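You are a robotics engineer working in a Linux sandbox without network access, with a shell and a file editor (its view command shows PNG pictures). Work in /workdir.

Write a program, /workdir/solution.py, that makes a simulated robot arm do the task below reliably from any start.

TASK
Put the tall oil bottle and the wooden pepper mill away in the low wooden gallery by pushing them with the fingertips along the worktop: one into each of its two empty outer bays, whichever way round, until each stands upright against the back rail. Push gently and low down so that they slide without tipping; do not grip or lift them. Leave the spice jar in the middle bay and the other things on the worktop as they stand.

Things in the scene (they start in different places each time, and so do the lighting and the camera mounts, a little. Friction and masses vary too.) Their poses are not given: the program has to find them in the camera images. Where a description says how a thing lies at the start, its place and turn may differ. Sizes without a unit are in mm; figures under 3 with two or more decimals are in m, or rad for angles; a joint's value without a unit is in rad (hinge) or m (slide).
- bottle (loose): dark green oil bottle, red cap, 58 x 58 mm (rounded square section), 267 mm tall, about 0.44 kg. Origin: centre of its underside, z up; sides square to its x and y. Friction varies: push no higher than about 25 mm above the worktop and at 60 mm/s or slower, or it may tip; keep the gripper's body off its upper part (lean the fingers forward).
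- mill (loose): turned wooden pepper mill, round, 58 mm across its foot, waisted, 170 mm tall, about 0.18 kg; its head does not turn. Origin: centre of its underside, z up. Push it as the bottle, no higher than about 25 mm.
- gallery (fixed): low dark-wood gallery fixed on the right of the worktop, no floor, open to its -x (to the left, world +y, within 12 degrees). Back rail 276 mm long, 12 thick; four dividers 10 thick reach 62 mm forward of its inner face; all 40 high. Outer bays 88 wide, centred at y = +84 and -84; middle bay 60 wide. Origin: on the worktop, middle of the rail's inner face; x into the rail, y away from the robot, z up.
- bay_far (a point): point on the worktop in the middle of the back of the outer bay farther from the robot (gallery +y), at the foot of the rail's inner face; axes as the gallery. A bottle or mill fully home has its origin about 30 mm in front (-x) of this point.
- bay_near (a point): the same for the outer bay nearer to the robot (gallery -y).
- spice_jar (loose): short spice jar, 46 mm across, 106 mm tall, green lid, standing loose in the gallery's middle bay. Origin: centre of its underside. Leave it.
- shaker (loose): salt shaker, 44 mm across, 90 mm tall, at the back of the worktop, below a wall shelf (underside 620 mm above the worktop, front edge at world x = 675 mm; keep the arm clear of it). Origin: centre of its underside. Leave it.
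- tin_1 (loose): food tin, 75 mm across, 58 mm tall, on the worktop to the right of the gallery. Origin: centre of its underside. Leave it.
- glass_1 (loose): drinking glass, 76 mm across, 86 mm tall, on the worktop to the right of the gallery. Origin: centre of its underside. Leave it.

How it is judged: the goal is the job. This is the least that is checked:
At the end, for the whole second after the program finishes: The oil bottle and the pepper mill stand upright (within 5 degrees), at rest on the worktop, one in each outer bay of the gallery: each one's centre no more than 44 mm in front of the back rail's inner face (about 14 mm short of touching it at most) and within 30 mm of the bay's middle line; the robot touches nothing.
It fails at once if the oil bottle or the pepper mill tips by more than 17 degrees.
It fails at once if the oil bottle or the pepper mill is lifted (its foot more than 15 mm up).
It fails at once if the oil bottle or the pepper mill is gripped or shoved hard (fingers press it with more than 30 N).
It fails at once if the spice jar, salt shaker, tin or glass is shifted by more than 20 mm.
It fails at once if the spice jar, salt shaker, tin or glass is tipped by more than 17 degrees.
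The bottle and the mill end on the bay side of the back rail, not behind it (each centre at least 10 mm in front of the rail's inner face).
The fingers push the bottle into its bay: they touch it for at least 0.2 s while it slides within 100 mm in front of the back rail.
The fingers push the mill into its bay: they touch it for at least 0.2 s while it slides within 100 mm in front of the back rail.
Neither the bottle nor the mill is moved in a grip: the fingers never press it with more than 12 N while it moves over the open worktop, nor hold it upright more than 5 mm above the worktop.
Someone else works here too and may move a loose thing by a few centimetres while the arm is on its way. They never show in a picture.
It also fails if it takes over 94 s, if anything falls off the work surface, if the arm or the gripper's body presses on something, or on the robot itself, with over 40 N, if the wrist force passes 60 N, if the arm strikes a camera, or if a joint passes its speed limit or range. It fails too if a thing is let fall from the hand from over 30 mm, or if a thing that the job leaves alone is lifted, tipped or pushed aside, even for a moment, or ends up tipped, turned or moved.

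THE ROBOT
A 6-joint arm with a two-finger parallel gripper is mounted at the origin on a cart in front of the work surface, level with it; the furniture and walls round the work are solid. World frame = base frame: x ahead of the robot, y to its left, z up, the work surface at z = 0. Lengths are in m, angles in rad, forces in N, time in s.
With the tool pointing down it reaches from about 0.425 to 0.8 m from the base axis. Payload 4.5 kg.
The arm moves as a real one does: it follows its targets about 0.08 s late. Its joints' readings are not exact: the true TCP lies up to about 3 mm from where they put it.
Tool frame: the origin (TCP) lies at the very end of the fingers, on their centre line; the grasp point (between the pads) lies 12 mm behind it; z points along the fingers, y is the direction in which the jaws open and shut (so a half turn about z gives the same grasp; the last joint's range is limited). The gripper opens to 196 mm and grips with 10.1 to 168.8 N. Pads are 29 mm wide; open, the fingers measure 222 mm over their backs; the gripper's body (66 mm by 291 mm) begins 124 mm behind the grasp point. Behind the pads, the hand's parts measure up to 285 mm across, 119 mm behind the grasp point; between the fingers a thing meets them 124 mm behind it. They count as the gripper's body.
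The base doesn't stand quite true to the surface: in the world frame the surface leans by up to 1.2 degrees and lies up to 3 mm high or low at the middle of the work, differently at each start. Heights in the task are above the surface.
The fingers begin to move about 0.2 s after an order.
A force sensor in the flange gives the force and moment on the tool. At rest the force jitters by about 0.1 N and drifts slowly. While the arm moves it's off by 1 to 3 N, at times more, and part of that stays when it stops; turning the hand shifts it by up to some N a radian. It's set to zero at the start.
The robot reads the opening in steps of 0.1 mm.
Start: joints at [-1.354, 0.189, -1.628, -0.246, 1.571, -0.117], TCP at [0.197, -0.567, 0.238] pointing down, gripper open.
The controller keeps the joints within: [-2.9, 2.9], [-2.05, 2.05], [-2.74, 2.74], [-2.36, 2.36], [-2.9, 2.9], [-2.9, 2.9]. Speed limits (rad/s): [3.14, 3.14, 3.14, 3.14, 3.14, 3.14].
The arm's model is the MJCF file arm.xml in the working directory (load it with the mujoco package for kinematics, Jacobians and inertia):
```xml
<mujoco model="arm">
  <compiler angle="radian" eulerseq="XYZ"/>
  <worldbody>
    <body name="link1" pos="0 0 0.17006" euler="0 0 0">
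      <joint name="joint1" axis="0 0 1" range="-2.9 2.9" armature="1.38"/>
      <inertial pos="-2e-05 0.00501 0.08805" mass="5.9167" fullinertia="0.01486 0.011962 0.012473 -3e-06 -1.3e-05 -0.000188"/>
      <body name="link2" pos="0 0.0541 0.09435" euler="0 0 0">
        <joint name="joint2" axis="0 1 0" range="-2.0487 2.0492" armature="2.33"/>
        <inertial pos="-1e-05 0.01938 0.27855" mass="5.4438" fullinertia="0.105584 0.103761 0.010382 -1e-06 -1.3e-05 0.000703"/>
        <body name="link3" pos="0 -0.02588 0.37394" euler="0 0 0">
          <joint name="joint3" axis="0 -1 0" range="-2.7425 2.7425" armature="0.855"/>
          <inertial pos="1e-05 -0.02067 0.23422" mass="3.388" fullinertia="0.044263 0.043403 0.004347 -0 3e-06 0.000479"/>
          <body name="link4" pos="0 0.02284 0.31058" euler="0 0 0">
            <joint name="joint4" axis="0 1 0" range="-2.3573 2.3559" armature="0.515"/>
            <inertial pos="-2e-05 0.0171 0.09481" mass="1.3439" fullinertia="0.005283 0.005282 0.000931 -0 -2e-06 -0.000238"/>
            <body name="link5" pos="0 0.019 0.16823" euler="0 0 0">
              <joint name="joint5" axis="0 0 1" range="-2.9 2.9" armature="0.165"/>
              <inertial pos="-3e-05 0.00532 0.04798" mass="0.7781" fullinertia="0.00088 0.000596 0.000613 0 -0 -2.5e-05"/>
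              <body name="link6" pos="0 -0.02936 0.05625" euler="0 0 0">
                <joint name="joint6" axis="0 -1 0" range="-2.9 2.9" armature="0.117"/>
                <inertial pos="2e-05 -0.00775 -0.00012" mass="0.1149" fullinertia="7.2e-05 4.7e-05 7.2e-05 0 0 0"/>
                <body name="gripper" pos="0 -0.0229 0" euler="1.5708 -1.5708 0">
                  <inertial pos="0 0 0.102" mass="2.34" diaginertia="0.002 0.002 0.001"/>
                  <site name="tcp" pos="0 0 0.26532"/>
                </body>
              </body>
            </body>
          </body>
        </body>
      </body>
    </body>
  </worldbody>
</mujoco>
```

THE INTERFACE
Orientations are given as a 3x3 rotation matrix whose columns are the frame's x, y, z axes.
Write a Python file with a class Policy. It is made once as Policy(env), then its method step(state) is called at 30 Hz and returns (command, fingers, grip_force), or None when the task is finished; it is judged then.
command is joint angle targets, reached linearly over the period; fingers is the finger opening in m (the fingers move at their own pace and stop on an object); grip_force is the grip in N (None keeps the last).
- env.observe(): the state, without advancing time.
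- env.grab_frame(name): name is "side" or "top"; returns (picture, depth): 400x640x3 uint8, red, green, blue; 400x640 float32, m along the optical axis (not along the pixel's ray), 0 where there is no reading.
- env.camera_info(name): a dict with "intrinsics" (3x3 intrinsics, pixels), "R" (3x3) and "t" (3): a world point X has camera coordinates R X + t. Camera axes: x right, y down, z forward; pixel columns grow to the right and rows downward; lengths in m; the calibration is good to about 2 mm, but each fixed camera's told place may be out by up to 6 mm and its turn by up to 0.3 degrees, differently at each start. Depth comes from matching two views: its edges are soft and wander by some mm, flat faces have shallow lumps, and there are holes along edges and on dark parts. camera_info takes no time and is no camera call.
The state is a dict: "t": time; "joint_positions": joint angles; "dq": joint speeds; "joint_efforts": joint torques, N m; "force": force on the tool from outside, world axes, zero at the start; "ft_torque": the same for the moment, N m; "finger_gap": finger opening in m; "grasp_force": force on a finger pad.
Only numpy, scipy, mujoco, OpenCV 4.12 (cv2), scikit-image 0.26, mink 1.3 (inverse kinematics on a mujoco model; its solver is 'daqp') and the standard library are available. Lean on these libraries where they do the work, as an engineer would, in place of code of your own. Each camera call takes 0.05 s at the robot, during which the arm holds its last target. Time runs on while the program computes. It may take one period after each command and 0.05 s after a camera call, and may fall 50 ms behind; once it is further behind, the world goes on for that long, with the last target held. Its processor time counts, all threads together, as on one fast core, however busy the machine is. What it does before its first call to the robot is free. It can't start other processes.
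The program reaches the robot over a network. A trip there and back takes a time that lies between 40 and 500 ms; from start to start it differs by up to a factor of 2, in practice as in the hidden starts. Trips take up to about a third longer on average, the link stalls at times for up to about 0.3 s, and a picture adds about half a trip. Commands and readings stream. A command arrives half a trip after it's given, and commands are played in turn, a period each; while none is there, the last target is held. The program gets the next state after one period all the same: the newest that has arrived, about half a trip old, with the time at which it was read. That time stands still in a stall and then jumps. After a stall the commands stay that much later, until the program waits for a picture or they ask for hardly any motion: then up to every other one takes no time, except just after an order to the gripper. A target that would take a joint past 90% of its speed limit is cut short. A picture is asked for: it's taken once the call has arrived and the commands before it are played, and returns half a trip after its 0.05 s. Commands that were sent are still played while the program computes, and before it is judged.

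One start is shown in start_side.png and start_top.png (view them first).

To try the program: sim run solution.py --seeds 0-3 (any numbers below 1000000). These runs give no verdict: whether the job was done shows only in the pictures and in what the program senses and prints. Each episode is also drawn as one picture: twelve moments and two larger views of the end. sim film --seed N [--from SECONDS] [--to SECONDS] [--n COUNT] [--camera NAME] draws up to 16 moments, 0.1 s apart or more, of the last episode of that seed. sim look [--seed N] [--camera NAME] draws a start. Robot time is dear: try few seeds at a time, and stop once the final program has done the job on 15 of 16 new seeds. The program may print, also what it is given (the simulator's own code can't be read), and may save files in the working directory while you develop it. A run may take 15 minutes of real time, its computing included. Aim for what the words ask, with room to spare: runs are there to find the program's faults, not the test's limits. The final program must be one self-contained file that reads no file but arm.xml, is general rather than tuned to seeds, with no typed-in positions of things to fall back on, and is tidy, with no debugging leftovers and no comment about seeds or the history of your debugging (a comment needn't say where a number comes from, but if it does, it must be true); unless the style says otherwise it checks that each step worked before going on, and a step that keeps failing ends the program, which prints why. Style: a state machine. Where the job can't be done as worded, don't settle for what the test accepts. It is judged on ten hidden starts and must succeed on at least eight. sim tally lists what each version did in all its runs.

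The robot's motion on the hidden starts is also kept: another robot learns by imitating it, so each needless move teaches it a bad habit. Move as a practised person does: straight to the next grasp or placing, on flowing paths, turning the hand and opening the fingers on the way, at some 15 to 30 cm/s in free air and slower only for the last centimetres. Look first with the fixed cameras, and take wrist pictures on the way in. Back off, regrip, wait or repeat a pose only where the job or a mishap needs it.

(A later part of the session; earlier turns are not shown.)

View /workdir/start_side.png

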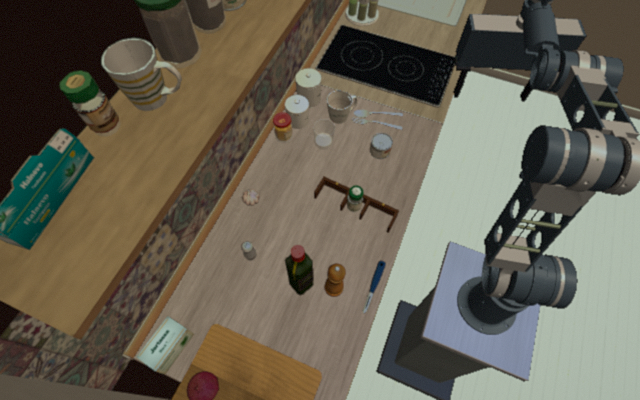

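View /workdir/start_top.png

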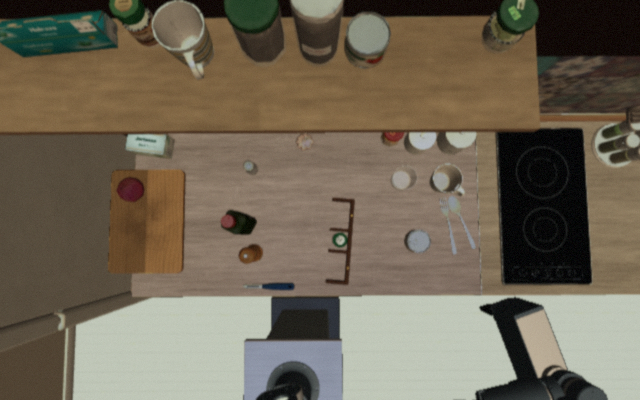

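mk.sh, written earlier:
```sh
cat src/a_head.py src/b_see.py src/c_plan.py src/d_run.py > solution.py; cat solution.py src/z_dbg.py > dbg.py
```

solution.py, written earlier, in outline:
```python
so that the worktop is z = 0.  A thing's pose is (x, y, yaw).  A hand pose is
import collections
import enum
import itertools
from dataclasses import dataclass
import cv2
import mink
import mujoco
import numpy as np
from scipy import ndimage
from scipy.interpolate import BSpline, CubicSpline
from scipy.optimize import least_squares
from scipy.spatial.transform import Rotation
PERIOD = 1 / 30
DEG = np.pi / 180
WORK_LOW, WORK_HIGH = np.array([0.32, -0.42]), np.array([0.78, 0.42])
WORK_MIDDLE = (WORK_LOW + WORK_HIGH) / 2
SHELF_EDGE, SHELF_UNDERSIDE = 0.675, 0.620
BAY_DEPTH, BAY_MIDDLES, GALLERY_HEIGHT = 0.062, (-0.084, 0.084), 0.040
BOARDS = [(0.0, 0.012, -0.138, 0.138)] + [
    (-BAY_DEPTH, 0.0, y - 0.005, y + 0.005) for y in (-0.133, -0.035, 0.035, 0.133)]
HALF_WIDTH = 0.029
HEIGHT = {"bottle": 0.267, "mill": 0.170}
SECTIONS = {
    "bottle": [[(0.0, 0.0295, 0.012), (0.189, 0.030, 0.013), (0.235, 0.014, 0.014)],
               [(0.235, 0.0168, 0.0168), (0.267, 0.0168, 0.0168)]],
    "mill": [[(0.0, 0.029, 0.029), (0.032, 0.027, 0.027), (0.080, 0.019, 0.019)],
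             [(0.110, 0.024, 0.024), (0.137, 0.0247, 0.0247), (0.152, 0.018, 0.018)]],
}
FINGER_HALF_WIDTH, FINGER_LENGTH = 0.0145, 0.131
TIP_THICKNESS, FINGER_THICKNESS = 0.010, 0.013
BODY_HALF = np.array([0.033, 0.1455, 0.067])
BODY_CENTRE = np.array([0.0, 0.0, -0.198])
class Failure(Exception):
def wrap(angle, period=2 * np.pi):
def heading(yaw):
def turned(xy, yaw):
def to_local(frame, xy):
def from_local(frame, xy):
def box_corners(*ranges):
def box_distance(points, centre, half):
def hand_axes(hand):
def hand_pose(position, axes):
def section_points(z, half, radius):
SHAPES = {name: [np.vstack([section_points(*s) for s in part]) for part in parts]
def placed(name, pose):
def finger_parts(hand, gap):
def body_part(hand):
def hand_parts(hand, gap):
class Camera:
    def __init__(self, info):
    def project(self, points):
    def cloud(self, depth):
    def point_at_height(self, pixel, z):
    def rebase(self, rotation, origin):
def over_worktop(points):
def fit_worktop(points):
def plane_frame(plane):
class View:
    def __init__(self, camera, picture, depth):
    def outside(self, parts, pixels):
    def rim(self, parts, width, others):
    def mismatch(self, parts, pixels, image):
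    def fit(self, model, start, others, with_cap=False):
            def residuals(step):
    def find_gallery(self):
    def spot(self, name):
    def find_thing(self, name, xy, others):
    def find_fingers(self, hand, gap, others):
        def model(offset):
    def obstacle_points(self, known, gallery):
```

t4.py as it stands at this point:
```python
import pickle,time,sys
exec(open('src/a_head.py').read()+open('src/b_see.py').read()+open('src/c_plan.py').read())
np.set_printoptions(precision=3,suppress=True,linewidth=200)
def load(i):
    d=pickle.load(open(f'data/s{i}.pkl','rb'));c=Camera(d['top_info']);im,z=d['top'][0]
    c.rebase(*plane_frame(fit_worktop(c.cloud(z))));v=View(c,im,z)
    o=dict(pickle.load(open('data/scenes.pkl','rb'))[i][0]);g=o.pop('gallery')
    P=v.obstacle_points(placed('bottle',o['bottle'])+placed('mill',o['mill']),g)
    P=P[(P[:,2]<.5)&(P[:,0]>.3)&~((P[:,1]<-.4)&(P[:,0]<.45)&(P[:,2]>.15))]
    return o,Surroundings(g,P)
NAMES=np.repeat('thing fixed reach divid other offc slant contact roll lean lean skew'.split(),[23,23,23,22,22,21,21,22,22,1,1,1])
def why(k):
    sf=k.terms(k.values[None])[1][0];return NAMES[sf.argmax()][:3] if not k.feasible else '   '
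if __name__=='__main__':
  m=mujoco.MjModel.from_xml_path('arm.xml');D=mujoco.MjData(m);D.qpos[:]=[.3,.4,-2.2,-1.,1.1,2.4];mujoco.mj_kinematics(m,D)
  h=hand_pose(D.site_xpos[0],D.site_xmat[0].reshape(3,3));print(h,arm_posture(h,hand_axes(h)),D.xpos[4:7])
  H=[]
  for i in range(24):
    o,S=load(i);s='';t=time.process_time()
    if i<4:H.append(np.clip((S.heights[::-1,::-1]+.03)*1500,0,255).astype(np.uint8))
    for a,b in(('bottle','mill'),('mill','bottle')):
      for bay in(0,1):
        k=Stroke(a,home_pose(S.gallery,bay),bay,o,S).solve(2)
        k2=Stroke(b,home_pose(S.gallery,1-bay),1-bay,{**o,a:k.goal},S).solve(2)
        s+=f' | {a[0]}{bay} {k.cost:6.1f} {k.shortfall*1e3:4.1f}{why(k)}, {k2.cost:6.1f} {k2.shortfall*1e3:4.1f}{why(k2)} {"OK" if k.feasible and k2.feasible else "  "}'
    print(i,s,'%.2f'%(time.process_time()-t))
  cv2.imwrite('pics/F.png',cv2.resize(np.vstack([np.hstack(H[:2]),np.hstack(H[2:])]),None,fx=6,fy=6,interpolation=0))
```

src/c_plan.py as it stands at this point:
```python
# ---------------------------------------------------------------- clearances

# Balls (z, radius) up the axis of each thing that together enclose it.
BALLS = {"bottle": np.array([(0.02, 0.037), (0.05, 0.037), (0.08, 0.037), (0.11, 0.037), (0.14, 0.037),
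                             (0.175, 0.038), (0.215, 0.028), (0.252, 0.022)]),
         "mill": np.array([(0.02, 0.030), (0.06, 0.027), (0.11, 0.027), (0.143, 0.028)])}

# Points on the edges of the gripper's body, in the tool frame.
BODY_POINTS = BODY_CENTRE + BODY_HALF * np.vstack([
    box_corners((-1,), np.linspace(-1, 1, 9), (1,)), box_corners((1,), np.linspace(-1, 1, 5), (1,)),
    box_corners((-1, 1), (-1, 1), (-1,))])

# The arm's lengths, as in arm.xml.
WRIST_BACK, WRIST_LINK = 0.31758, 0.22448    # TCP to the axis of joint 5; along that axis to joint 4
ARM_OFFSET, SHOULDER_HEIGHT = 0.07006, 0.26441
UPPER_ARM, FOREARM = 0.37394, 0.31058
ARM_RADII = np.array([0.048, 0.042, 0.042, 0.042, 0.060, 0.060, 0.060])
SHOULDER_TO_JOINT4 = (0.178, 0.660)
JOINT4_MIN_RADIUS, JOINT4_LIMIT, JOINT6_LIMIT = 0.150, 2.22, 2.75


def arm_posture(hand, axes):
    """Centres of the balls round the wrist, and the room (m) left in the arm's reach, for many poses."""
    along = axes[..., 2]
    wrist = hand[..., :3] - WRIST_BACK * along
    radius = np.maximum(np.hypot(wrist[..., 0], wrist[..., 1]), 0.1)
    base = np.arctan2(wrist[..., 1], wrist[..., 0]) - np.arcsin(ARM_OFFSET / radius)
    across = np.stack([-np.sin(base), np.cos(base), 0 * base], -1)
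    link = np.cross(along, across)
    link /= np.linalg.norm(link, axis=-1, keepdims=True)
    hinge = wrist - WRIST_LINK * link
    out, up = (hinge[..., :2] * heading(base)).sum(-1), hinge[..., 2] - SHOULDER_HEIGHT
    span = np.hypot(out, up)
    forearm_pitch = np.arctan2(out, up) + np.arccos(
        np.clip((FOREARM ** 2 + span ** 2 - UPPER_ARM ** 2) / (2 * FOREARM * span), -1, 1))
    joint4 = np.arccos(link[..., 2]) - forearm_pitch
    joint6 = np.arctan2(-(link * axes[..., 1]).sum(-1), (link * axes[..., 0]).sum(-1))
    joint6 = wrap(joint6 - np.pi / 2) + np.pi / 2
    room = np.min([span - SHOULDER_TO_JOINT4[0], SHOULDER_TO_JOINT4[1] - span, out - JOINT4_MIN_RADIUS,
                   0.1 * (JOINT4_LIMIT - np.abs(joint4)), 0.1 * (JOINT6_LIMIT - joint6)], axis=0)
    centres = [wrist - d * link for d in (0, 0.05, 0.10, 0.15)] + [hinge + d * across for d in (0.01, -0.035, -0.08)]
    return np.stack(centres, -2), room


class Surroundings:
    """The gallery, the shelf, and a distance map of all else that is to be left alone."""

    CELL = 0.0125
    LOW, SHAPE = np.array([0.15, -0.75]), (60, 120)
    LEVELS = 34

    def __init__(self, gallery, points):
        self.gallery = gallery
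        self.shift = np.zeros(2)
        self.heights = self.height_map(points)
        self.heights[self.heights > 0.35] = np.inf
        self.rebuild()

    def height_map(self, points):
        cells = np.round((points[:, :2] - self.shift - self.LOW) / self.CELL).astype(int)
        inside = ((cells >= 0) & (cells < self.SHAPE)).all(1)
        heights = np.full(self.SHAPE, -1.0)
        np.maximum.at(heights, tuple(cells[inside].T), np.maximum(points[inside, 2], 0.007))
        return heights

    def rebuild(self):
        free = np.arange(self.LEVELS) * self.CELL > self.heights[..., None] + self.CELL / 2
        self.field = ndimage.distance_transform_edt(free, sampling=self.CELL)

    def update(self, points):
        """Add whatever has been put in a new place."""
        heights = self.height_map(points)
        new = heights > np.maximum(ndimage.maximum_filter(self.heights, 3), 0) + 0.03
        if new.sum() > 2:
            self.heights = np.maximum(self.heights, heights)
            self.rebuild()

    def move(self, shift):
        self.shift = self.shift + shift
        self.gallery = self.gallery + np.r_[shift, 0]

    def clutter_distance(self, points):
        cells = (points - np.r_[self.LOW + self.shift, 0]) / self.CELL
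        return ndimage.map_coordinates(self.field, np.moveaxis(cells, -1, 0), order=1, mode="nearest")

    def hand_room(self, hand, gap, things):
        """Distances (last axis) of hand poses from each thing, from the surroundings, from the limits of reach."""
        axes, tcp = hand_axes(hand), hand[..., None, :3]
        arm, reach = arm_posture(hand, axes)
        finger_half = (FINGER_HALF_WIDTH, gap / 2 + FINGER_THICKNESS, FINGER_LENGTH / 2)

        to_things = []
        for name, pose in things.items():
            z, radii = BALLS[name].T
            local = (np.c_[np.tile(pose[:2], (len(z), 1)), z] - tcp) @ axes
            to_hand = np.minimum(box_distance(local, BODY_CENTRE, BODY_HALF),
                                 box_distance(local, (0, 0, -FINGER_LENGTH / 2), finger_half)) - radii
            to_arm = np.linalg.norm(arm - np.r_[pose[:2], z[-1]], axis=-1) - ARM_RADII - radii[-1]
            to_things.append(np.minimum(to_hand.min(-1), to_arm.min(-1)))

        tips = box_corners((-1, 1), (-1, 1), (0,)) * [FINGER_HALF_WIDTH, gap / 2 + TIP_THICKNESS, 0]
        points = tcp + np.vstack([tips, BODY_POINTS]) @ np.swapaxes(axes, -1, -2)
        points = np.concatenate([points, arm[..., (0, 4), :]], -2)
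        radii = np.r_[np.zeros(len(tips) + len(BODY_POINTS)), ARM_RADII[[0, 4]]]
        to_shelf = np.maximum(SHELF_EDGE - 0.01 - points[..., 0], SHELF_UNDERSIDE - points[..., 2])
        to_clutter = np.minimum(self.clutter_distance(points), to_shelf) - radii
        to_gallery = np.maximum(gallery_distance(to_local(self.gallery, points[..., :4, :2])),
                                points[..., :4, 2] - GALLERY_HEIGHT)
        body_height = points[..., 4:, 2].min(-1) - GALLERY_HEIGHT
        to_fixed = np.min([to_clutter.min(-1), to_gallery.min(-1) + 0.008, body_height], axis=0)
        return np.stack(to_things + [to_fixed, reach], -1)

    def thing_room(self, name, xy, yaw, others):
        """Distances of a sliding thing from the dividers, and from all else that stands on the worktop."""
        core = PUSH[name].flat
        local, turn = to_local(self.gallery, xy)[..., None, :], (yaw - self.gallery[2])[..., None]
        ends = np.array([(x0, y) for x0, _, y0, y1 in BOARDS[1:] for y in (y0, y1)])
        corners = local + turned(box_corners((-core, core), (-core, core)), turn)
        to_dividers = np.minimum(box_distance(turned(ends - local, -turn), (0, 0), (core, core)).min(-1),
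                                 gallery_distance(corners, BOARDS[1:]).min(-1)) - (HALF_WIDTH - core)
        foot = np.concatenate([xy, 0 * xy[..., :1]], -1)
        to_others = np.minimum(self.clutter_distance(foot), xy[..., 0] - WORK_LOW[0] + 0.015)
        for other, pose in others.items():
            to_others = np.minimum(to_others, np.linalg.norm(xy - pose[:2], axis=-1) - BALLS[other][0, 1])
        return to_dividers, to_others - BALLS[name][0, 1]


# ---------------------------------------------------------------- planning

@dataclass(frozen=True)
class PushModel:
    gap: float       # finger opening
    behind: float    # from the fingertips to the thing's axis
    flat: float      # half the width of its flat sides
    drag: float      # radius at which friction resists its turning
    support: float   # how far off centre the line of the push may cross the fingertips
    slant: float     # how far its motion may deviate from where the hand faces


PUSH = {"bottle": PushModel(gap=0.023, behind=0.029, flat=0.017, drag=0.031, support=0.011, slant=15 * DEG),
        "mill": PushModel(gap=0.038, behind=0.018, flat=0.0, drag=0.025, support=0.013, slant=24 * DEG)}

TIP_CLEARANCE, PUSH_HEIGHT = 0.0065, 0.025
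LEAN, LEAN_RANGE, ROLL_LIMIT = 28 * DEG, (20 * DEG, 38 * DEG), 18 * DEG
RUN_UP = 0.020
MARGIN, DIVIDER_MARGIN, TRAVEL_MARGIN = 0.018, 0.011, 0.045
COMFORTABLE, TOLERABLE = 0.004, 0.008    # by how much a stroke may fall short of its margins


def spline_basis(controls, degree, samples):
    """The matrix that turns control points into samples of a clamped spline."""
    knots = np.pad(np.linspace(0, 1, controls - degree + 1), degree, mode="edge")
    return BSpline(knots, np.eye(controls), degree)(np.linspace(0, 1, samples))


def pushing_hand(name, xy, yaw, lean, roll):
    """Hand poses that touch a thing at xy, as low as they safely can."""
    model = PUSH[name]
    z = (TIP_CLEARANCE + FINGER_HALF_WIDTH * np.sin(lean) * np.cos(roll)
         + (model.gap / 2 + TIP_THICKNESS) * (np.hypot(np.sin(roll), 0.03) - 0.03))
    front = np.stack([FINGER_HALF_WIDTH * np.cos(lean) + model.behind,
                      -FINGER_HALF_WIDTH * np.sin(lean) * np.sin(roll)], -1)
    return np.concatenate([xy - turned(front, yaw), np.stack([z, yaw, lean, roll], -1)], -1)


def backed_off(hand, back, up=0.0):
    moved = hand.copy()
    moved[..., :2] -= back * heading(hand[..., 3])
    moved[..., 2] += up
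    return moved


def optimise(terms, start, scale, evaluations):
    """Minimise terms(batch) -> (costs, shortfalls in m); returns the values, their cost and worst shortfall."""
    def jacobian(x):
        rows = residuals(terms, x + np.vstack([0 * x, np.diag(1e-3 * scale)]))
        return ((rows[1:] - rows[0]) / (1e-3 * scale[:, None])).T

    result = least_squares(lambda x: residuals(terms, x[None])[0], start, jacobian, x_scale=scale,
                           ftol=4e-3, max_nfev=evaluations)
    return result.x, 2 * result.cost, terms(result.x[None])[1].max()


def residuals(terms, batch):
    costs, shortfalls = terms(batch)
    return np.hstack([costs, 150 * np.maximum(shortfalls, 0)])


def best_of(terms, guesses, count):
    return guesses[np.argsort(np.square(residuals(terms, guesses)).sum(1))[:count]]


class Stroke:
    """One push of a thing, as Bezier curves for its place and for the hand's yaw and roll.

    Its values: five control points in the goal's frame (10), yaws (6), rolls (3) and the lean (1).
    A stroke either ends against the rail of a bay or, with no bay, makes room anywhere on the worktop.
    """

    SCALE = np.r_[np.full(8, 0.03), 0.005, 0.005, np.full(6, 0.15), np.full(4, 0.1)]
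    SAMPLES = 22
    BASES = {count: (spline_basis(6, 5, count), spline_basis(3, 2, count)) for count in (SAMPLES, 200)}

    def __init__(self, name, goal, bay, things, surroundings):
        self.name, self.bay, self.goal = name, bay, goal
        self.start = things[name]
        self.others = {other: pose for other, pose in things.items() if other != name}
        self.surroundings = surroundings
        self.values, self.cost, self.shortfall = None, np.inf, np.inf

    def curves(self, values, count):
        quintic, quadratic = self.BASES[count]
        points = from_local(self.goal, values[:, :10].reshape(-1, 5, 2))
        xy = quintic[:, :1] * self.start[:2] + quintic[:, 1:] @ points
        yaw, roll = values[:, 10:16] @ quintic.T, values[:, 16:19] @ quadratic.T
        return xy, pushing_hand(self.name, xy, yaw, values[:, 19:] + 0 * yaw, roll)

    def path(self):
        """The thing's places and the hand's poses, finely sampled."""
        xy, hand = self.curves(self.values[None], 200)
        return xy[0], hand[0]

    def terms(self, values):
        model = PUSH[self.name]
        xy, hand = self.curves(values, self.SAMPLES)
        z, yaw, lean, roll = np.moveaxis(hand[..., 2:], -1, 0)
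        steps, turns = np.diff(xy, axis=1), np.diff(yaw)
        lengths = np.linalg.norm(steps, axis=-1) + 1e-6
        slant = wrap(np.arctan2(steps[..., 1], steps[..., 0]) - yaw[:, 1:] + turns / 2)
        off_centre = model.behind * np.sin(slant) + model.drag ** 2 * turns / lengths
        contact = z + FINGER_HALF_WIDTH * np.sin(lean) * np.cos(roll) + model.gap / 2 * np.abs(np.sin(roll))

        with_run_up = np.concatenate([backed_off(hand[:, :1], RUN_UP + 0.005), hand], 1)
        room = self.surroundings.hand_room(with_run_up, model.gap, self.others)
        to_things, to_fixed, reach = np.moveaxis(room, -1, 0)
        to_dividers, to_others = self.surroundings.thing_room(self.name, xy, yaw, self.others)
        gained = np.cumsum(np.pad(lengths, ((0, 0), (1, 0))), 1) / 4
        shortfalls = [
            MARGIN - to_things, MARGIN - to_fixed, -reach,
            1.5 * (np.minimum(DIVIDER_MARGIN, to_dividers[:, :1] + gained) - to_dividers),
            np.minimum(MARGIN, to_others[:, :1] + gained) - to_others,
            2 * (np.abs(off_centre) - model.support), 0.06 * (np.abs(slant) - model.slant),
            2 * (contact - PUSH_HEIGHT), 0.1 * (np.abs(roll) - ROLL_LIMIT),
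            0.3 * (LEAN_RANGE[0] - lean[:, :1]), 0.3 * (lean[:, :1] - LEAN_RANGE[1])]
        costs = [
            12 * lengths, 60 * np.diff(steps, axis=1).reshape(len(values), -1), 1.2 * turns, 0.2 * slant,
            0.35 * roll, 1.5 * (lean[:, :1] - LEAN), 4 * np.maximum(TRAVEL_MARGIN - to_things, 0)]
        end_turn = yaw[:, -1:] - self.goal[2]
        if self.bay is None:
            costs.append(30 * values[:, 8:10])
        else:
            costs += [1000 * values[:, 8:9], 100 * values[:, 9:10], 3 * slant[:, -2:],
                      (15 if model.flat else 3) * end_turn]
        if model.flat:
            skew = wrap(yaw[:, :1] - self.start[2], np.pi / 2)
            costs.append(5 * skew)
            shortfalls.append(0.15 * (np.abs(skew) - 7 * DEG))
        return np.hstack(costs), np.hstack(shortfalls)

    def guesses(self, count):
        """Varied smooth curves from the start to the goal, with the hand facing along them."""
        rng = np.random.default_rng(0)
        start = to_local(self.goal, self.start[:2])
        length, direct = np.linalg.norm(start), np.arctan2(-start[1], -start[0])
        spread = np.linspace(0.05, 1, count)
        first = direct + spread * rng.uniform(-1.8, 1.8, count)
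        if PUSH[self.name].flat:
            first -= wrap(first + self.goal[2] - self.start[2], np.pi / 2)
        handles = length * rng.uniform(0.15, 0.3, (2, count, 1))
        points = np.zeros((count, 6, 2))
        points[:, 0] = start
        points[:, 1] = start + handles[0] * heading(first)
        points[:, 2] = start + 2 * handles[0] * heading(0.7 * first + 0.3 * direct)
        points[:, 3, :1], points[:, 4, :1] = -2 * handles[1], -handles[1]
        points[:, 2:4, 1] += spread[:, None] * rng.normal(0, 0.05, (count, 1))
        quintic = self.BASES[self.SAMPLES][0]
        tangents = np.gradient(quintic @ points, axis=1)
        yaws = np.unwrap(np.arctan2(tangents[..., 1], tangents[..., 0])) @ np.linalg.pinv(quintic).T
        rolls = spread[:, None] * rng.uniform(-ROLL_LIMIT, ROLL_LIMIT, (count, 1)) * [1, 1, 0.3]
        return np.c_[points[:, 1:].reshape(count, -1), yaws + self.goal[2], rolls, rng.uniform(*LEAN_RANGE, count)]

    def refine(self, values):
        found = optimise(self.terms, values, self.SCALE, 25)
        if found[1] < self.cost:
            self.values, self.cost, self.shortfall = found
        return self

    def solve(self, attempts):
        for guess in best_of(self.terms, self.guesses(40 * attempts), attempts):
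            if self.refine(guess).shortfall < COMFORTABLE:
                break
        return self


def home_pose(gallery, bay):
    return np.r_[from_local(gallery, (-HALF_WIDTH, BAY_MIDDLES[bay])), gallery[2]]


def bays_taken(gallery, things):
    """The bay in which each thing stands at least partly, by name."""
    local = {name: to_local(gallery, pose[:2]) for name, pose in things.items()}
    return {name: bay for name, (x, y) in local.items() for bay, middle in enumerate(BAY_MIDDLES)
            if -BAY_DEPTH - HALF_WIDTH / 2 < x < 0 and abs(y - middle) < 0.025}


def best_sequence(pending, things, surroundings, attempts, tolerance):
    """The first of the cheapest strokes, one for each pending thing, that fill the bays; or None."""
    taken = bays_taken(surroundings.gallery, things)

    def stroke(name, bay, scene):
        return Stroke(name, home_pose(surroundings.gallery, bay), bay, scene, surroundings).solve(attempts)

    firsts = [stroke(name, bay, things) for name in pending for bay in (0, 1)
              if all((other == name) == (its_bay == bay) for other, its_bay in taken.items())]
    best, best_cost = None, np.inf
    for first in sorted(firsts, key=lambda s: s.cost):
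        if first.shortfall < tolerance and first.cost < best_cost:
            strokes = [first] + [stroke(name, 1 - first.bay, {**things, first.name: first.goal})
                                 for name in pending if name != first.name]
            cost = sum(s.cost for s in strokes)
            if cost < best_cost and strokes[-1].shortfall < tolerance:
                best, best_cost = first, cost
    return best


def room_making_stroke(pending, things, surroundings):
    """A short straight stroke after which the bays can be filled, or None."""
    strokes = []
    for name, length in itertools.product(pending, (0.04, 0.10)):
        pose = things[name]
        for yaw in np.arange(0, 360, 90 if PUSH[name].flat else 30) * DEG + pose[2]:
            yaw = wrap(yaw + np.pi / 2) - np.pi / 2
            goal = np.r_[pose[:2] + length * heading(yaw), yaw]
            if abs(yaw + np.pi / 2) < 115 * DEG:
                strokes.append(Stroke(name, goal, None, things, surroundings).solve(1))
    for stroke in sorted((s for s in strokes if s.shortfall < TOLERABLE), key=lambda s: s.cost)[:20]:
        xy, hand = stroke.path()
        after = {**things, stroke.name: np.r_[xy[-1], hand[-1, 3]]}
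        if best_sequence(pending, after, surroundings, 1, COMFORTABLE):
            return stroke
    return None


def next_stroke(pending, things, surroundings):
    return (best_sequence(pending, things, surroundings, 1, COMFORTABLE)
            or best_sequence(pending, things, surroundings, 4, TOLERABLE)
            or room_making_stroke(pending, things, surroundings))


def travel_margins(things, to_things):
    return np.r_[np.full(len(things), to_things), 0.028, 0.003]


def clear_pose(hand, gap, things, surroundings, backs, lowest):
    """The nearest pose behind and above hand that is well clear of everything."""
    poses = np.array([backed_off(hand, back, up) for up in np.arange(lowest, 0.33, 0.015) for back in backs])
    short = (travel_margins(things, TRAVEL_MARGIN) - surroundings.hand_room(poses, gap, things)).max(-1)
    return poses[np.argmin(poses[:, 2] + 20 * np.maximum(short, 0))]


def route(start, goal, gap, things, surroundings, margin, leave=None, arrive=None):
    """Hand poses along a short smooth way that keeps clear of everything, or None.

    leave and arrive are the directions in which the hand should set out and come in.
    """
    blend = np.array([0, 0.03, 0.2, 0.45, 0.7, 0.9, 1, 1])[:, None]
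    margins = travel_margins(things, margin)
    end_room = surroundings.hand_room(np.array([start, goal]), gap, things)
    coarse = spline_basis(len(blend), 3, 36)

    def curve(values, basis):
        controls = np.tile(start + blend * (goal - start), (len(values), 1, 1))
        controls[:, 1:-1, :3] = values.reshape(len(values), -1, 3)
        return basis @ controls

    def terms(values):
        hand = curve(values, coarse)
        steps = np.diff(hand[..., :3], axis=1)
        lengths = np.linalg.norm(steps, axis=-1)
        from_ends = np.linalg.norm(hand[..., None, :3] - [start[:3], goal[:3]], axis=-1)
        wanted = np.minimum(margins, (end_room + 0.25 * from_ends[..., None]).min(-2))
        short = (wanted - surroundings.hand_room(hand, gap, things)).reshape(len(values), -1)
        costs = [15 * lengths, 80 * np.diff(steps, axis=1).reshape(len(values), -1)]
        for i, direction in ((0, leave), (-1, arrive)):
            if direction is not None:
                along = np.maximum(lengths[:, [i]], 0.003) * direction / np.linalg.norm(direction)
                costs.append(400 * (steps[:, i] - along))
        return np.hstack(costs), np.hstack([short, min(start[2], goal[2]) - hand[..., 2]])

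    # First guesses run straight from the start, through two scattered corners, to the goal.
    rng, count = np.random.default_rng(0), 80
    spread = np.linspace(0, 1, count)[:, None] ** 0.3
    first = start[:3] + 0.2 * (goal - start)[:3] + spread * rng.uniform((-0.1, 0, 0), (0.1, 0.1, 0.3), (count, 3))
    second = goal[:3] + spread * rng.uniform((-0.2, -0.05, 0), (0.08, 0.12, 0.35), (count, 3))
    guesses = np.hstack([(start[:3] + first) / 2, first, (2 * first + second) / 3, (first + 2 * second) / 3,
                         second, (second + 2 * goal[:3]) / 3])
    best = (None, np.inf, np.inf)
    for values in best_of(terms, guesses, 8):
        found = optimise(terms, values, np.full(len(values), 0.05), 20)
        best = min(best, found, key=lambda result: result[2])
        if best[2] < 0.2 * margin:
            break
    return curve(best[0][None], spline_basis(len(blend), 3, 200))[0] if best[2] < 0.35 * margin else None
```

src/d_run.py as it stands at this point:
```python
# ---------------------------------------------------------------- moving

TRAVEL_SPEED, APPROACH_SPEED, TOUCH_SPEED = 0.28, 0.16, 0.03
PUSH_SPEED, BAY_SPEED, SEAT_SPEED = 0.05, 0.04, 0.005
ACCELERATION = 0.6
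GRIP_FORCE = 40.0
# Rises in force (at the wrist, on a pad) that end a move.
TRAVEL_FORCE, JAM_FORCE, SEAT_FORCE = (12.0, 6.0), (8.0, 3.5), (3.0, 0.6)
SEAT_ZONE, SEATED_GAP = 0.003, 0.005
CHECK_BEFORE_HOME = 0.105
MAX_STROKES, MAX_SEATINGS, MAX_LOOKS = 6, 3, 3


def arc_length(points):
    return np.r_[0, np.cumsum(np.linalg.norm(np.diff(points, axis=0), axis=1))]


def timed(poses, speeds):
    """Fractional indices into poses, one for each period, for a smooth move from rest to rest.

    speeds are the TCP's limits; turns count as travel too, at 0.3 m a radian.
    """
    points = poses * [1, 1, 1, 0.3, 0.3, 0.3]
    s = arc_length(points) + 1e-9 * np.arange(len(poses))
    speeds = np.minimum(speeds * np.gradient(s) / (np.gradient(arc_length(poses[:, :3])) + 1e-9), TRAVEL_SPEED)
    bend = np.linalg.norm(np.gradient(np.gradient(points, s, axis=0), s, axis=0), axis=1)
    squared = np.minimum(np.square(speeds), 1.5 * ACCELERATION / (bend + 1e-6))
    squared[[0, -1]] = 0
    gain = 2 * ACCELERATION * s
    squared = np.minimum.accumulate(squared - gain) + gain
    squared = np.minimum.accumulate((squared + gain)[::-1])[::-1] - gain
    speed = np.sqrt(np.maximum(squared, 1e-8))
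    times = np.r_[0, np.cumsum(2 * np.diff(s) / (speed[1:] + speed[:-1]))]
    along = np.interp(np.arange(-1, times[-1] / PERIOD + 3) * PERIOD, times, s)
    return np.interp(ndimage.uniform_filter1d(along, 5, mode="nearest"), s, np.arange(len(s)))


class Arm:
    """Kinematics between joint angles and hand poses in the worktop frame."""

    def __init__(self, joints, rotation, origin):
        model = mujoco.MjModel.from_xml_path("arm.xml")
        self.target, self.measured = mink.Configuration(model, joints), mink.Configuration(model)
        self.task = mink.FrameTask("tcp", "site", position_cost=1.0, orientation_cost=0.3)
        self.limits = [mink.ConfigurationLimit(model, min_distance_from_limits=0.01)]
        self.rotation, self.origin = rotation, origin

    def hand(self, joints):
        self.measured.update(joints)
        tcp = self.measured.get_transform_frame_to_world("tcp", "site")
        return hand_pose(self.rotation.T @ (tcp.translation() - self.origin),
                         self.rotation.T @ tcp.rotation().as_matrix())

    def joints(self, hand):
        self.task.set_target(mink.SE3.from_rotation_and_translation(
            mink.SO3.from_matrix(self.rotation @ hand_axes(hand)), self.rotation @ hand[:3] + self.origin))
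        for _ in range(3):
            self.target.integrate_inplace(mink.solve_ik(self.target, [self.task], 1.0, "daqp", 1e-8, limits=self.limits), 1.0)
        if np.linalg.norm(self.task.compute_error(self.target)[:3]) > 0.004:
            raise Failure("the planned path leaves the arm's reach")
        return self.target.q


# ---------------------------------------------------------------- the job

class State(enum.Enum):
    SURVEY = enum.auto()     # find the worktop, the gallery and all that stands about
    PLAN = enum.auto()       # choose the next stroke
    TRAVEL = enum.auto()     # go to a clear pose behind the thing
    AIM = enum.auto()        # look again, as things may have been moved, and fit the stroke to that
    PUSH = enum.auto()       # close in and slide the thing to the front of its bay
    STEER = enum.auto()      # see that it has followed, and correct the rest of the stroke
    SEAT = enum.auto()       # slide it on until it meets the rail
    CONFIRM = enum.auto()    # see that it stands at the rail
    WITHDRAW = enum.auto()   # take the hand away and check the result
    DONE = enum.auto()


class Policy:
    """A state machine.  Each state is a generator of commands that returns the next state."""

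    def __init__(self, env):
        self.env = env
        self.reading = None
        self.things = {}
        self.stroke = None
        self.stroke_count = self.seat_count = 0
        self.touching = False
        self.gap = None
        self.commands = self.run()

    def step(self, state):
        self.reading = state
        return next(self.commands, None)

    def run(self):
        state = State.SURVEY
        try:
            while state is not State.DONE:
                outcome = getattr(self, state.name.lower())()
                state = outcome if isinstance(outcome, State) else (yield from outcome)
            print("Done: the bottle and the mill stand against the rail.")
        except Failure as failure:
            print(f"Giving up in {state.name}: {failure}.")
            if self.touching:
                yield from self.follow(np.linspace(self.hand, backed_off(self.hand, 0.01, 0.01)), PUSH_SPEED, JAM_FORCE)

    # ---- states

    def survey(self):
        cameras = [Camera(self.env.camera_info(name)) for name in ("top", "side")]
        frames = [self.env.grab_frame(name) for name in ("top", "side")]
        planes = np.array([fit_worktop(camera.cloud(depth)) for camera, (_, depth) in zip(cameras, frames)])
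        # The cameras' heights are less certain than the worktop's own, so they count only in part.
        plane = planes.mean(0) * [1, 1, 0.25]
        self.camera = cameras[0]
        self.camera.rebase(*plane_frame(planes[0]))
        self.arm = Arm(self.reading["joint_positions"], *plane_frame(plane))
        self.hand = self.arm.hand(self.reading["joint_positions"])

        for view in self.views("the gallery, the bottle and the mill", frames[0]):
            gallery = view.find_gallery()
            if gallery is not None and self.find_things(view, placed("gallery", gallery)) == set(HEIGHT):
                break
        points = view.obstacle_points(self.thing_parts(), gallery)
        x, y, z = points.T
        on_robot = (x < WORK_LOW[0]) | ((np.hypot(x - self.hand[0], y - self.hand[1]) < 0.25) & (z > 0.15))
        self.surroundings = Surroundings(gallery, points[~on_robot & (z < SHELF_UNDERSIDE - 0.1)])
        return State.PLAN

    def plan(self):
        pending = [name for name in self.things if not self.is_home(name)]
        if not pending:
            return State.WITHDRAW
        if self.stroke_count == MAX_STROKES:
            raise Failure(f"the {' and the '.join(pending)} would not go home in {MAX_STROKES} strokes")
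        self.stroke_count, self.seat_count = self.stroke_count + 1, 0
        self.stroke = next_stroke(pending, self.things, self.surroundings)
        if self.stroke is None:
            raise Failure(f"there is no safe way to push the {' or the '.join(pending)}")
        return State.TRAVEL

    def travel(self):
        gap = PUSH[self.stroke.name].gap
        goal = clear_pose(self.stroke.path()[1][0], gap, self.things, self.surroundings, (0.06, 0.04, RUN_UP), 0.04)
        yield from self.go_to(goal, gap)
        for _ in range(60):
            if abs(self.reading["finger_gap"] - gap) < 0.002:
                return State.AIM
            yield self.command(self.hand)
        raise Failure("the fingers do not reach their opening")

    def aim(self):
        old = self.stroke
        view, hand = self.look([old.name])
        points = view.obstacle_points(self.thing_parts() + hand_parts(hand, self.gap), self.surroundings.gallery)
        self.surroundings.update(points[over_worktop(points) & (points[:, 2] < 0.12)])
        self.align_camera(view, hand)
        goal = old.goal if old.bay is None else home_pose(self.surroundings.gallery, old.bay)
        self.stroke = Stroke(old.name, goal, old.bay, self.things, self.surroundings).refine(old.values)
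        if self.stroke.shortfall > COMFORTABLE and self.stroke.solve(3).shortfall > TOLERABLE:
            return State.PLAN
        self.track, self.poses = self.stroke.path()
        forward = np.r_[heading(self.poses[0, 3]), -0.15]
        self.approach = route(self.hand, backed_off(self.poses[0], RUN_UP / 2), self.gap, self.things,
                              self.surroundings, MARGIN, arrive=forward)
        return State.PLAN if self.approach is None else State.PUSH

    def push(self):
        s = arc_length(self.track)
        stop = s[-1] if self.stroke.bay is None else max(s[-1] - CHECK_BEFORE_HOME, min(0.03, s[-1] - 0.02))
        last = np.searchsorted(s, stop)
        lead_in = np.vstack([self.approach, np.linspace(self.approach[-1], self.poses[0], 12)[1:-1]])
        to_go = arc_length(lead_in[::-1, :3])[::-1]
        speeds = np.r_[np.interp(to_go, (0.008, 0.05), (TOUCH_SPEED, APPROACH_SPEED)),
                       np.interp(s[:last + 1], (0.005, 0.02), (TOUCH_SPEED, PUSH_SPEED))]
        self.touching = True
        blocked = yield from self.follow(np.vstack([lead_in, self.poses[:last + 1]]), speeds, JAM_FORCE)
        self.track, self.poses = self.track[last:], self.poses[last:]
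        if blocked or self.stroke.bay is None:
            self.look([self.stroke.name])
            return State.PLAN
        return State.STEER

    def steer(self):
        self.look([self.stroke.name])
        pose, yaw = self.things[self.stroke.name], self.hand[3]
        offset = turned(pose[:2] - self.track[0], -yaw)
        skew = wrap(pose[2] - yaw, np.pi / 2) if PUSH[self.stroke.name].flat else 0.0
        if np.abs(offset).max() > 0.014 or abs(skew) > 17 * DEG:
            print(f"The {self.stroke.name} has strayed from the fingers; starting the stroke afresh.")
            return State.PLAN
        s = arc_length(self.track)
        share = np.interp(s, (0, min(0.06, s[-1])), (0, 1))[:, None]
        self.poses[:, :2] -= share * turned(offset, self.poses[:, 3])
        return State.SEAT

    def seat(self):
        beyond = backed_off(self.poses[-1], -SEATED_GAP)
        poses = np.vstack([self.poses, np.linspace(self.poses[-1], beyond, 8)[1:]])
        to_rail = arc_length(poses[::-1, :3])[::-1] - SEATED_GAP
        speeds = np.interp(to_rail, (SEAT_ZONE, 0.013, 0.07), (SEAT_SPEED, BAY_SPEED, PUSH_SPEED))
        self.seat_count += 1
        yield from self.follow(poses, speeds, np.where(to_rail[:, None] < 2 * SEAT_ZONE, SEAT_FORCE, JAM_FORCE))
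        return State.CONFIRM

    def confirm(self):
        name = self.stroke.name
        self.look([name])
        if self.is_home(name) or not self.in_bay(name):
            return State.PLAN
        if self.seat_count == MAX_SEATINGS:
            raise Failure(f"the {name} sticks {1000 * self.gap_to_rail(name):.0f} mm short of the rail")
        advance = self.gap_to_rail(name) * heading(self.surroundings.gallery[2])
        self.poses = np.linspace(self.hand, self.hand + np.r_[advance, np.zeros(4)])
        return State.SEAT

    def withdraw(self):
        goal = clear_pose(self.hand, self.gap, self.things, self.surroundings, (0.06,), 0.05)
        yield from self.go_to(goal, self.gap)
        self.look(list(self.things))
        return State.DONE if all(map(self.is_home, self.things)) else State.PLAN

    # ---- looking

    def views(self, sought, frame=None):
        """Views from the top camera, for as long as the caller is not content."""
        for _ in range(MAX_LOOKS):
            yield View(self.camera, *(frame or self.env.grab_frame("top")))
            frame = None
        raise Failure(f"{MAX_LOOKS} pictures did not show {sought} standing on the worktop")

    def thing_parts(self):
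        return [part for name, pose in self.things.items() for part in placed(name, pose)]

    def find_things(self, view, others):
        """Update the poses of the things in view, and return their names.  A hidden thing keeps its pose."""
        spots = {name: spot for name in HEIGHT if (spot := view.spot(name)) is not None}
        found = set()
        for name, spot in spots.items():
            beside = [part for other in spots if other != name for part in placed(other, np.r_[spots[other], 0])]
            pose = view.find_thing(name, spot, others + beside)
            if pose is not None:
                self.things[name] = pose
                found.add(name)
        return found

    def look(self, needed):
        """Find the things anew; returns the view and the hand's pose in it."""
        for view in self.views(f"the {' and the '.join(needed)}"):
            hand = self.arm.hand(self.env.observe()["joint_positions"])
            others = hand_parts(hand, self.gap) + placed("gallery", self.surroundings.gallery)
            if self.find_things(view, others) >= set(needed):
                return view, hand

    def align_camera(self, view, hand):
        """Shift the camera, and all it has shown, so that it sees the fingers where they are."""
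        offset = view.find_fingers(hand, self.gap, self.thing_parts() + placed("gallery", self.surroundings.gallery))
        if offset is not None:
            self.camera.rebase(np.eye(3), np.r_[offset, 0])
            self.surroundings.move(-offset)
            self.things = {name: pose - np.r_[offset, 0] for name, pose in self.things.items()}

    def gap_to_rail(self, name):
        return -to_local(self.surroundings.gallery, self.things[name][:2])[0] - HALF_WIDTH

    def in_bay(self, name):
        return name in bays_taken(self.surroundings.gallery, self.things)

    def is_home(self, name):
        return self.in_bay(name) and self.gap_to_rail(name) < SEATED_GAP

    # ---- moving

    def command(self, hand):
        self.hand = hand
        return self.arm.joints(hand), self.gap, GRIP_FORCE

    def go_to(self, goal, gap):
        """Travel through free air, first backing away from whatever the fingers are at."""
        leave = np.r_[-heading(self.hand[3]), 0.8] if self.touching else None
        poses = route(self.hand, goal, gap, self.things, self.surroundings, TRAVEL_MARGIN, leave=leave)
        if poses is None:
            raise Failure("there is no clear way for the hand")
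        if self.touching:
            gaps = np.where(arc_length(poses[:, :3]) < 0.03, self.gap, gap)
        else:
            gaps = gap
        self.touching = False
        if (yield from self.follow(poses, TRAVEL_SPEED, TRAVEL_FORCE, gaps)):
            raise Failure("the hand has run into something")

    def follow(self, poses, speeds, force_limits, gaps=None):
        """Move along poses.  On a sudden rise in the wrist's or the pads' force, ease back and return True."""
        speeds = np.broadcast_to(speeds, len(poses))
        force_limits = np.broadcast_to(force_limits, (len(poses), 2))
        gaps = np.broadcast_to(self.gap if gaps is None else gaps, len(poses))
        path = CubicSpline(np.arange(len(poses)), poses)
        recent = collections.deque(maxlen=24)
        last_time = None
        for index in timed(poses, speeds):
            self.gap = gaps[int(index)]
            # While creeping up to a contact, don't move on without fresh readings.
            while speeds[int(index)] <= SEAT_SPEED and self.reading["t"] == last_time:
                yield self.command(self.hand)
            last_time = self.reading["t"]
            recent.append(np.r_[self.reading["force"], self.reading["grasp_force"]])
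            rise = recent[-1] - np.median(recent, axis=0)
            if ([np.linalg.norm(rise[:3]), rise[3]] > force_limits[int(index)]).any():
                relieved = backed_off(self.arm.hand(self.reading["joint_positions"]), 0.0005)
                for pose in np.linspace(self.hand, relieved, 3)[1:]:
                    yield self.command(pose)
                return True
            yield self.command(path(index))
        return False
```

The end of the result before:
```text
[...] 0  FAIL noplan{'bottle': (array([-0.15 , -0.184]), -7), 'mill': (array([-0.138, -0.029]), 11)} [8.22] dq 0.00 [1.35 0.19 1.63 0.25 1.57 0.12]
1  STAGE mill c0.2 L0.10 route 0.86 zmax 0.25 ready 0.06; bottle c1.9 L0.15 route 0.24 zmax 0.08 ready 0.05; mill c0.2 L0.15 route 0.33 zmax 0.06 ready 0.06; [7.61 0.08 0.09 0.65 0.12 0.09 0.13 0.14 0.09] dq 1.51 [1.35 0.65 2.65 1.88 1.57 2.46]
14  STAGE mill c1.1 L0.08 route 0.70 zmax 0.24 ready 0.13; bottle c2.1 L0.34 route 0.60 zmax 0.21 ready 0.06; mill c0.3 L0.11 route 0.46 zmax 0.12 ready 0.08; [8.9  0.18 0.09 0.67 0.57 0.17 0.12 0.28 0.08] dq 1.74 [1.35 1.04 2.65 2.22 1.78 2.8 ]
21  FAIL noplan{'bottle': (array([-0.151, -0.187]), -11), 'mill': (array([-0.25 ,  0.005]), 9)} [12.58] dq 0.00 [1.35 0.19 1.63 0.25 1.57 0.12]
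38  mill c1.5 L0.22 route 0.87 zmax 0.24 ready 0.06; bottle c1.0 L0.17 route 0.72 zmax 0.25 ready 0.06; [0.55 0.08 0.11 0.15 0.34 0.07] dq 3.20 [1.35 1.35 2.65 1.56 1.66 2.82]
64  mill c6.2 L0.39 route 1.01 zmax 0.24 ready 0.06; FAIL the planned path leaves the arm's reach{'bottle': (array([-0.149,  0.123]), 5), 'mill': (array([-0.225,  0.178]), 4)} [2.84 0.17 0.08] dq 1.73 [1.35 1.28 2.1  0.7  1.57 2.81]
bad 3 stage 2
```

```bash
cd /workdir; export OMP_NUM_THREADS=1 OPENBLAS_NUM_THREADS=1; cat > ed.py <<'E'
def sub(f,*pairs):
    s=open(f).read()
    for a,b in zip(pairs[::2],pairs[1::2]):
        assert a in s,a
        s=s.replace(a,b)
    open(f,'w').write(s)
E
python - <<'E'
from ed import sub
sub('src/c_plan.py',"(0.178, 0.660)","(0.178, 0.645)",
"short = (wanted - surroundings.hand_room(hand, gap, things)).reshape(len(values), -1)","short = (weights * (wanted - surroundings.hand_room(hand, gap, things))).reshape(len(values), -1)",
"    margins = travel_margins(things, margin)\n","    margins = travel_margins(things, margin)\n    weights = np.r_[np.ones(len(things) + 1), 2]\n")
sub('src/d_run.py',"            yield self.command(path(index))\n",'''            before = self.arm.target.q
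            joints, *fingers = self.command(path(index))
            periods = 1 + int(np.abs(joints - before).max() / (JOINT_SPEED * PERIOD))
            for part in np.linspace(before, joints, periods + 1)[1:]:
                yield part, *fingers
''',"ACCELERATION = 0.6","ACCELERATION, JOINT_SPEED = 0.6, 2.4")
E
cat > ups.py <<'E'
import re,sys,pickle,numpy as np
np.set_printoptions(precision=0,suppress=True)
from solution import *
for blk in re.split(r'(?m)^(?=seed \d+: )',open(sys.argv[1]).read()):
    m=re.search(r"(\w+) was moved (\d+) mm at ([\d.]+) s",blk);k=re.search(r'ID (\d+)',blk)
    if m and k:
        d=pickle.load(open(f'data/r_{k[1]}.pkl','rb'));L=d['log'];i=np.argmin([abs(l[1]-float(m[3])) for l in L])
        st,n,(im,z),*_=d['frames'][0];c=Camera(d['info']);c.rebase(*plane_frame(fit_worktop(c.cloud(z))));v=View(c,im,z)
        print(blk[:8],m[0],L[i][0],'tcp',L[i][3][:3]*1e3,{n:((r:=L[i][3][:3]-np.r_[v.spot(n),0])*1e3,round(np.linalg.norm(r)*1e3)) for n in HEIGHT})
E
sh mk.sh; (sim run dbg.py --seeds 2,9,11,18,22 || true) > log.txt; cat log.txt; python ups.py log.txt
```

```text
seed 2: ran (26.71 s, 1.21 s of it while the program computed)
  peaks (forces smoothed over 0.04 s; joint_speed as a share of its limit): {'wrist_N': 6.89, 'joint_speed': 0.33}; upsets: ['bottle was moved 19 mm at 4.1 s']
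  printed:
    0.5 plan 0.51s bottle bay 1 cost 0.2 short -4.4 len 178 yaw -9 lean 28 roll [-2.5 -1.8  0.8] z 248
    5.0 look aim bottle [-200.5   88.6] 0.6deg MOVED [ 6.2 17.7] mill [-242.6 -133.7]
       fingers [4.4 1.5]
    4.8 aim 0.31s bottle bay 1 cost 0.2 short -5.3 len 172 yaw -9 lean 28 roll [-0. -0. -0.] z 54
    8.3 look steer bottle [-134.5   87. ] -1.6deg mill [-242.6 -133.7] offset [-1.2  0.2] skew -0.5
    12.0 look confirm bottle [-29.2  83.9] -0.1deg mill [-243.5 -132.7]
    12.0 plan 0.03s mill bay 0 cost 0.3 short -2.6 len 221 yaw 6 lean 28 roll [ 0.5 -0.3  1.7] z 13
    15.1 look aim bottle [-29.1  83.9] 0.1deg mill [-242.7 -133.6]
       fingers [1.3 0.1]
    14.9 aim 0.28s mill bay 0 cost 0.3 short -2.1 len 220 yaw 6 lean 28 roll [ 0.5 -0.3  1.8] z 53
    19.2 look steer bottle [-29.2  83.9] 0.0deg mill [-132.8 -100.8] offset [-0.9  0.1]
    23.0 look confirm bottle [-29.1  83.8] -0.0deg mill [-27.8 -83.7]
    25.3 look withdraw bottle [-29.1  83.9] -0.1deg mill [-28.2 -84.1]
    Done: the bottle and the mill stand against the rail.
    ID 955576
seed 9: ran (6.79 s, 0.51 s of it while the program computed)
  peaks (forces smoothed over 0.04 s; joint_speed as a share of its limit): {'wrist_N': 1.64, 'joint_speed': 0.36}; upsets: ['bottle was moved 22 mm at 4.4 s']
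  printed:
    0.4 plan 0.53s bottle bay 0 cost 2.8 short 3.0 len 192 yaw -63 lean 20 roll [-13.1 -18.   -0.9] z 229
    Giving up in AIM: 3 pictures did not show the bottle standing on the worktop.
    ID 1036326
seed 11: ran (35.34 s, 1.5 s of it while the program computed)
  peaks (forces smoothed over 0.04 s; joint_speed as a share of its limit): {'wrist_N': 7.24, 'joint_speed': 0.44}
  printed:
    0.4 plan 0.65s bottle bay 0 cost 2.2 short 1.4 len 422 yaw -45 lean 37 roll [-3.6  3.2 -3. ] z 236
    6.0 look aim bottle [-418.7  -35.4] -33.6deg mill [-369.7   42.3]
       fingers [-6.8 -1.7]
    5.9 aim 0.54s bottle bay 0 cost 1.9 short 0.7 len 419 yaw -44 lean 36 roll [-4.1  4.1 -3.9] z 56
    15.0 look steer bottle [-132.2  -98.6] 7.9deg mill [-370.    43.1] offset [-1.3  0.7] skew -0.3
    18.8 look confirm bottle [-28.1 -84.3] -1.1deg mill [-369.7   42.4]
    18.8 plan 0.04s mill bay 1 cost 0.8 short -4.4 len 344 yaw -2 lean 28 roll [-0.5  0.3 -1.9] z 16
    21.8 look aim bottle [-28.3 -84.3] -1.5deg mill [-369.7   42.4]
       fingers [-1.3  0.1]
    21.6 aim 0.25s mill bay 1 cost 0.8 short -4.2 len 343 yaw -3 lean 29 roll [-0.6  0.3 -2. ] z 53
    28.3 look steer bottle [-28.3 -84.3] -1.5deg mill [-135.    78.9] offset [-1.5  2.6]
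    32.3 look confirm bottle [-28.3 -84.3] -1.6deg mill [-27.4  82.8]
    33.9 look withdraw bottle [-28.3 -84.3] -1.8deg mill [-28.2  82.2]
    Done: the bottle and the mill stand against the rail.
    ID 1168312
seed 18: stopped at 13.38 s: the arm or the gripper's body pressed on something with over 40 N (gripper body/arm wrist3 on wall_y1_c0) (13.38 s, 0.94 s of it while the program computed)
  peaks (forces smoothed over 0.04 s; joint_speed as a share of its limit): {'wrist_N': 42.28, 'joint_speed': 0.48}; upsets: ['bottle was moved 35 mm at 4.5 s']
  printed:
    0.4 plan 0.50s bottle bay 1 cost 2.1 short 1.2 len 372 yaw 62 lean 20 roll [  6.1  17.  -14.6] z 248
    5.0 look aim bottle [-347.3  -62.1] -14.6deg MOVED [-22.   27.5] mill [-413.8  -23.5]
       fingers [3.1 4.9]
    4.6 aim 0.79s bottle bay 1 cost 7.2 short 4.2 len 421 yaw 58 lean 19 roll [ 13.4  16.4 -18.1] z 143
seed 22: ran (22.02 s, 1.1 s of it while the program computed)
  peaks (forces smoothed over 0.04 s; joint_speed as a share of its limit): {'wrist_N': 6.29, 'joint_speed': 0.63}
  printed:
    0.4 plan 0.46s bottle bay 0 cost 0.5 short 0.4 len 141 yaw -42 lean 22 roll [15.4 10.2  8.2] z 232
    5.5 look aim bottle [-161.9  -67.7] 43.5deg mill [-120.2   97.8]
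       fingers [-1.  -3.5]
    5.1 aim 0.42s bottle bay 0 cost 0.4 short 0.2 len 141 yaw -42 lean 22 roll [15.6  5.7 10.9] z 57
    8.4 look steer bottle [-133.3  -87.7] -16.8deg mill [-120.1   97.7] offset [-0.4  0.4] skew -0.4
    12.3 look confirm bottle [-28.7 -84.8] -1.7deg mill [-120.1   97.8]
    12.3 plan 0.05s mill bay 1 cost 0.1 short -0.6 len 92 yaw -7 lean 29 roll [-0.6  0.3 -2.2] z 15
    14.4 look aim bottle [-28.8 -84.8] 0.0deg mill [-120.1   97.7]
       fingers [-1.   0.1]
    14.2 aim 0.30s mill bay 1 cost 0.1 short -0.6 len 92 yaw -7 lean 29 roll [-0.6  0.3 -2.2] z 53
    16.8 look steer bottle [-28.7 -84.8] 0.0deg mill [-91.1  92. ] offset [-0.5  0.2]
    19.6 look confirm bottle [-28.7 -84.8] 0.0deg mill [-29.4  84.3]
    20.7 look withdraw bottle [-28.8 -84.8] 0.0deg mill [-30.1  84.7]
    Done: the bottle and the mill stand against the rail.
    ID 1217473
seed 2 drawn, picture: /workdir/pics/film_34_2.png
seed 9 drawn, picture: /workdir/pics/film_34_9.png
seed 11 drawn, picture: /workdir/pics/film_34_11.png
seed 18 drawn, picture: /workdir/pics/film_34_18.png
seed 22 drawn, picture: /workdir/pics/film_34_22.png
5 run
seed 2:  bottle was moved 19 mm at 4.1 s travel tcp [534.  98. 168.] {'bottle': (array([-93.,  61., 168.]), 202), 'mill': (array([ 99.,  -8., 168.]), 196)}
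seed 9:  bottle was moved 22 mm at 4.4 s travel tcp [533.  75. 152.] {'bottle': (array([ 32., 104., 152.]), 187), 'mill': (array([103.,   8., 152.]), 184)}
```

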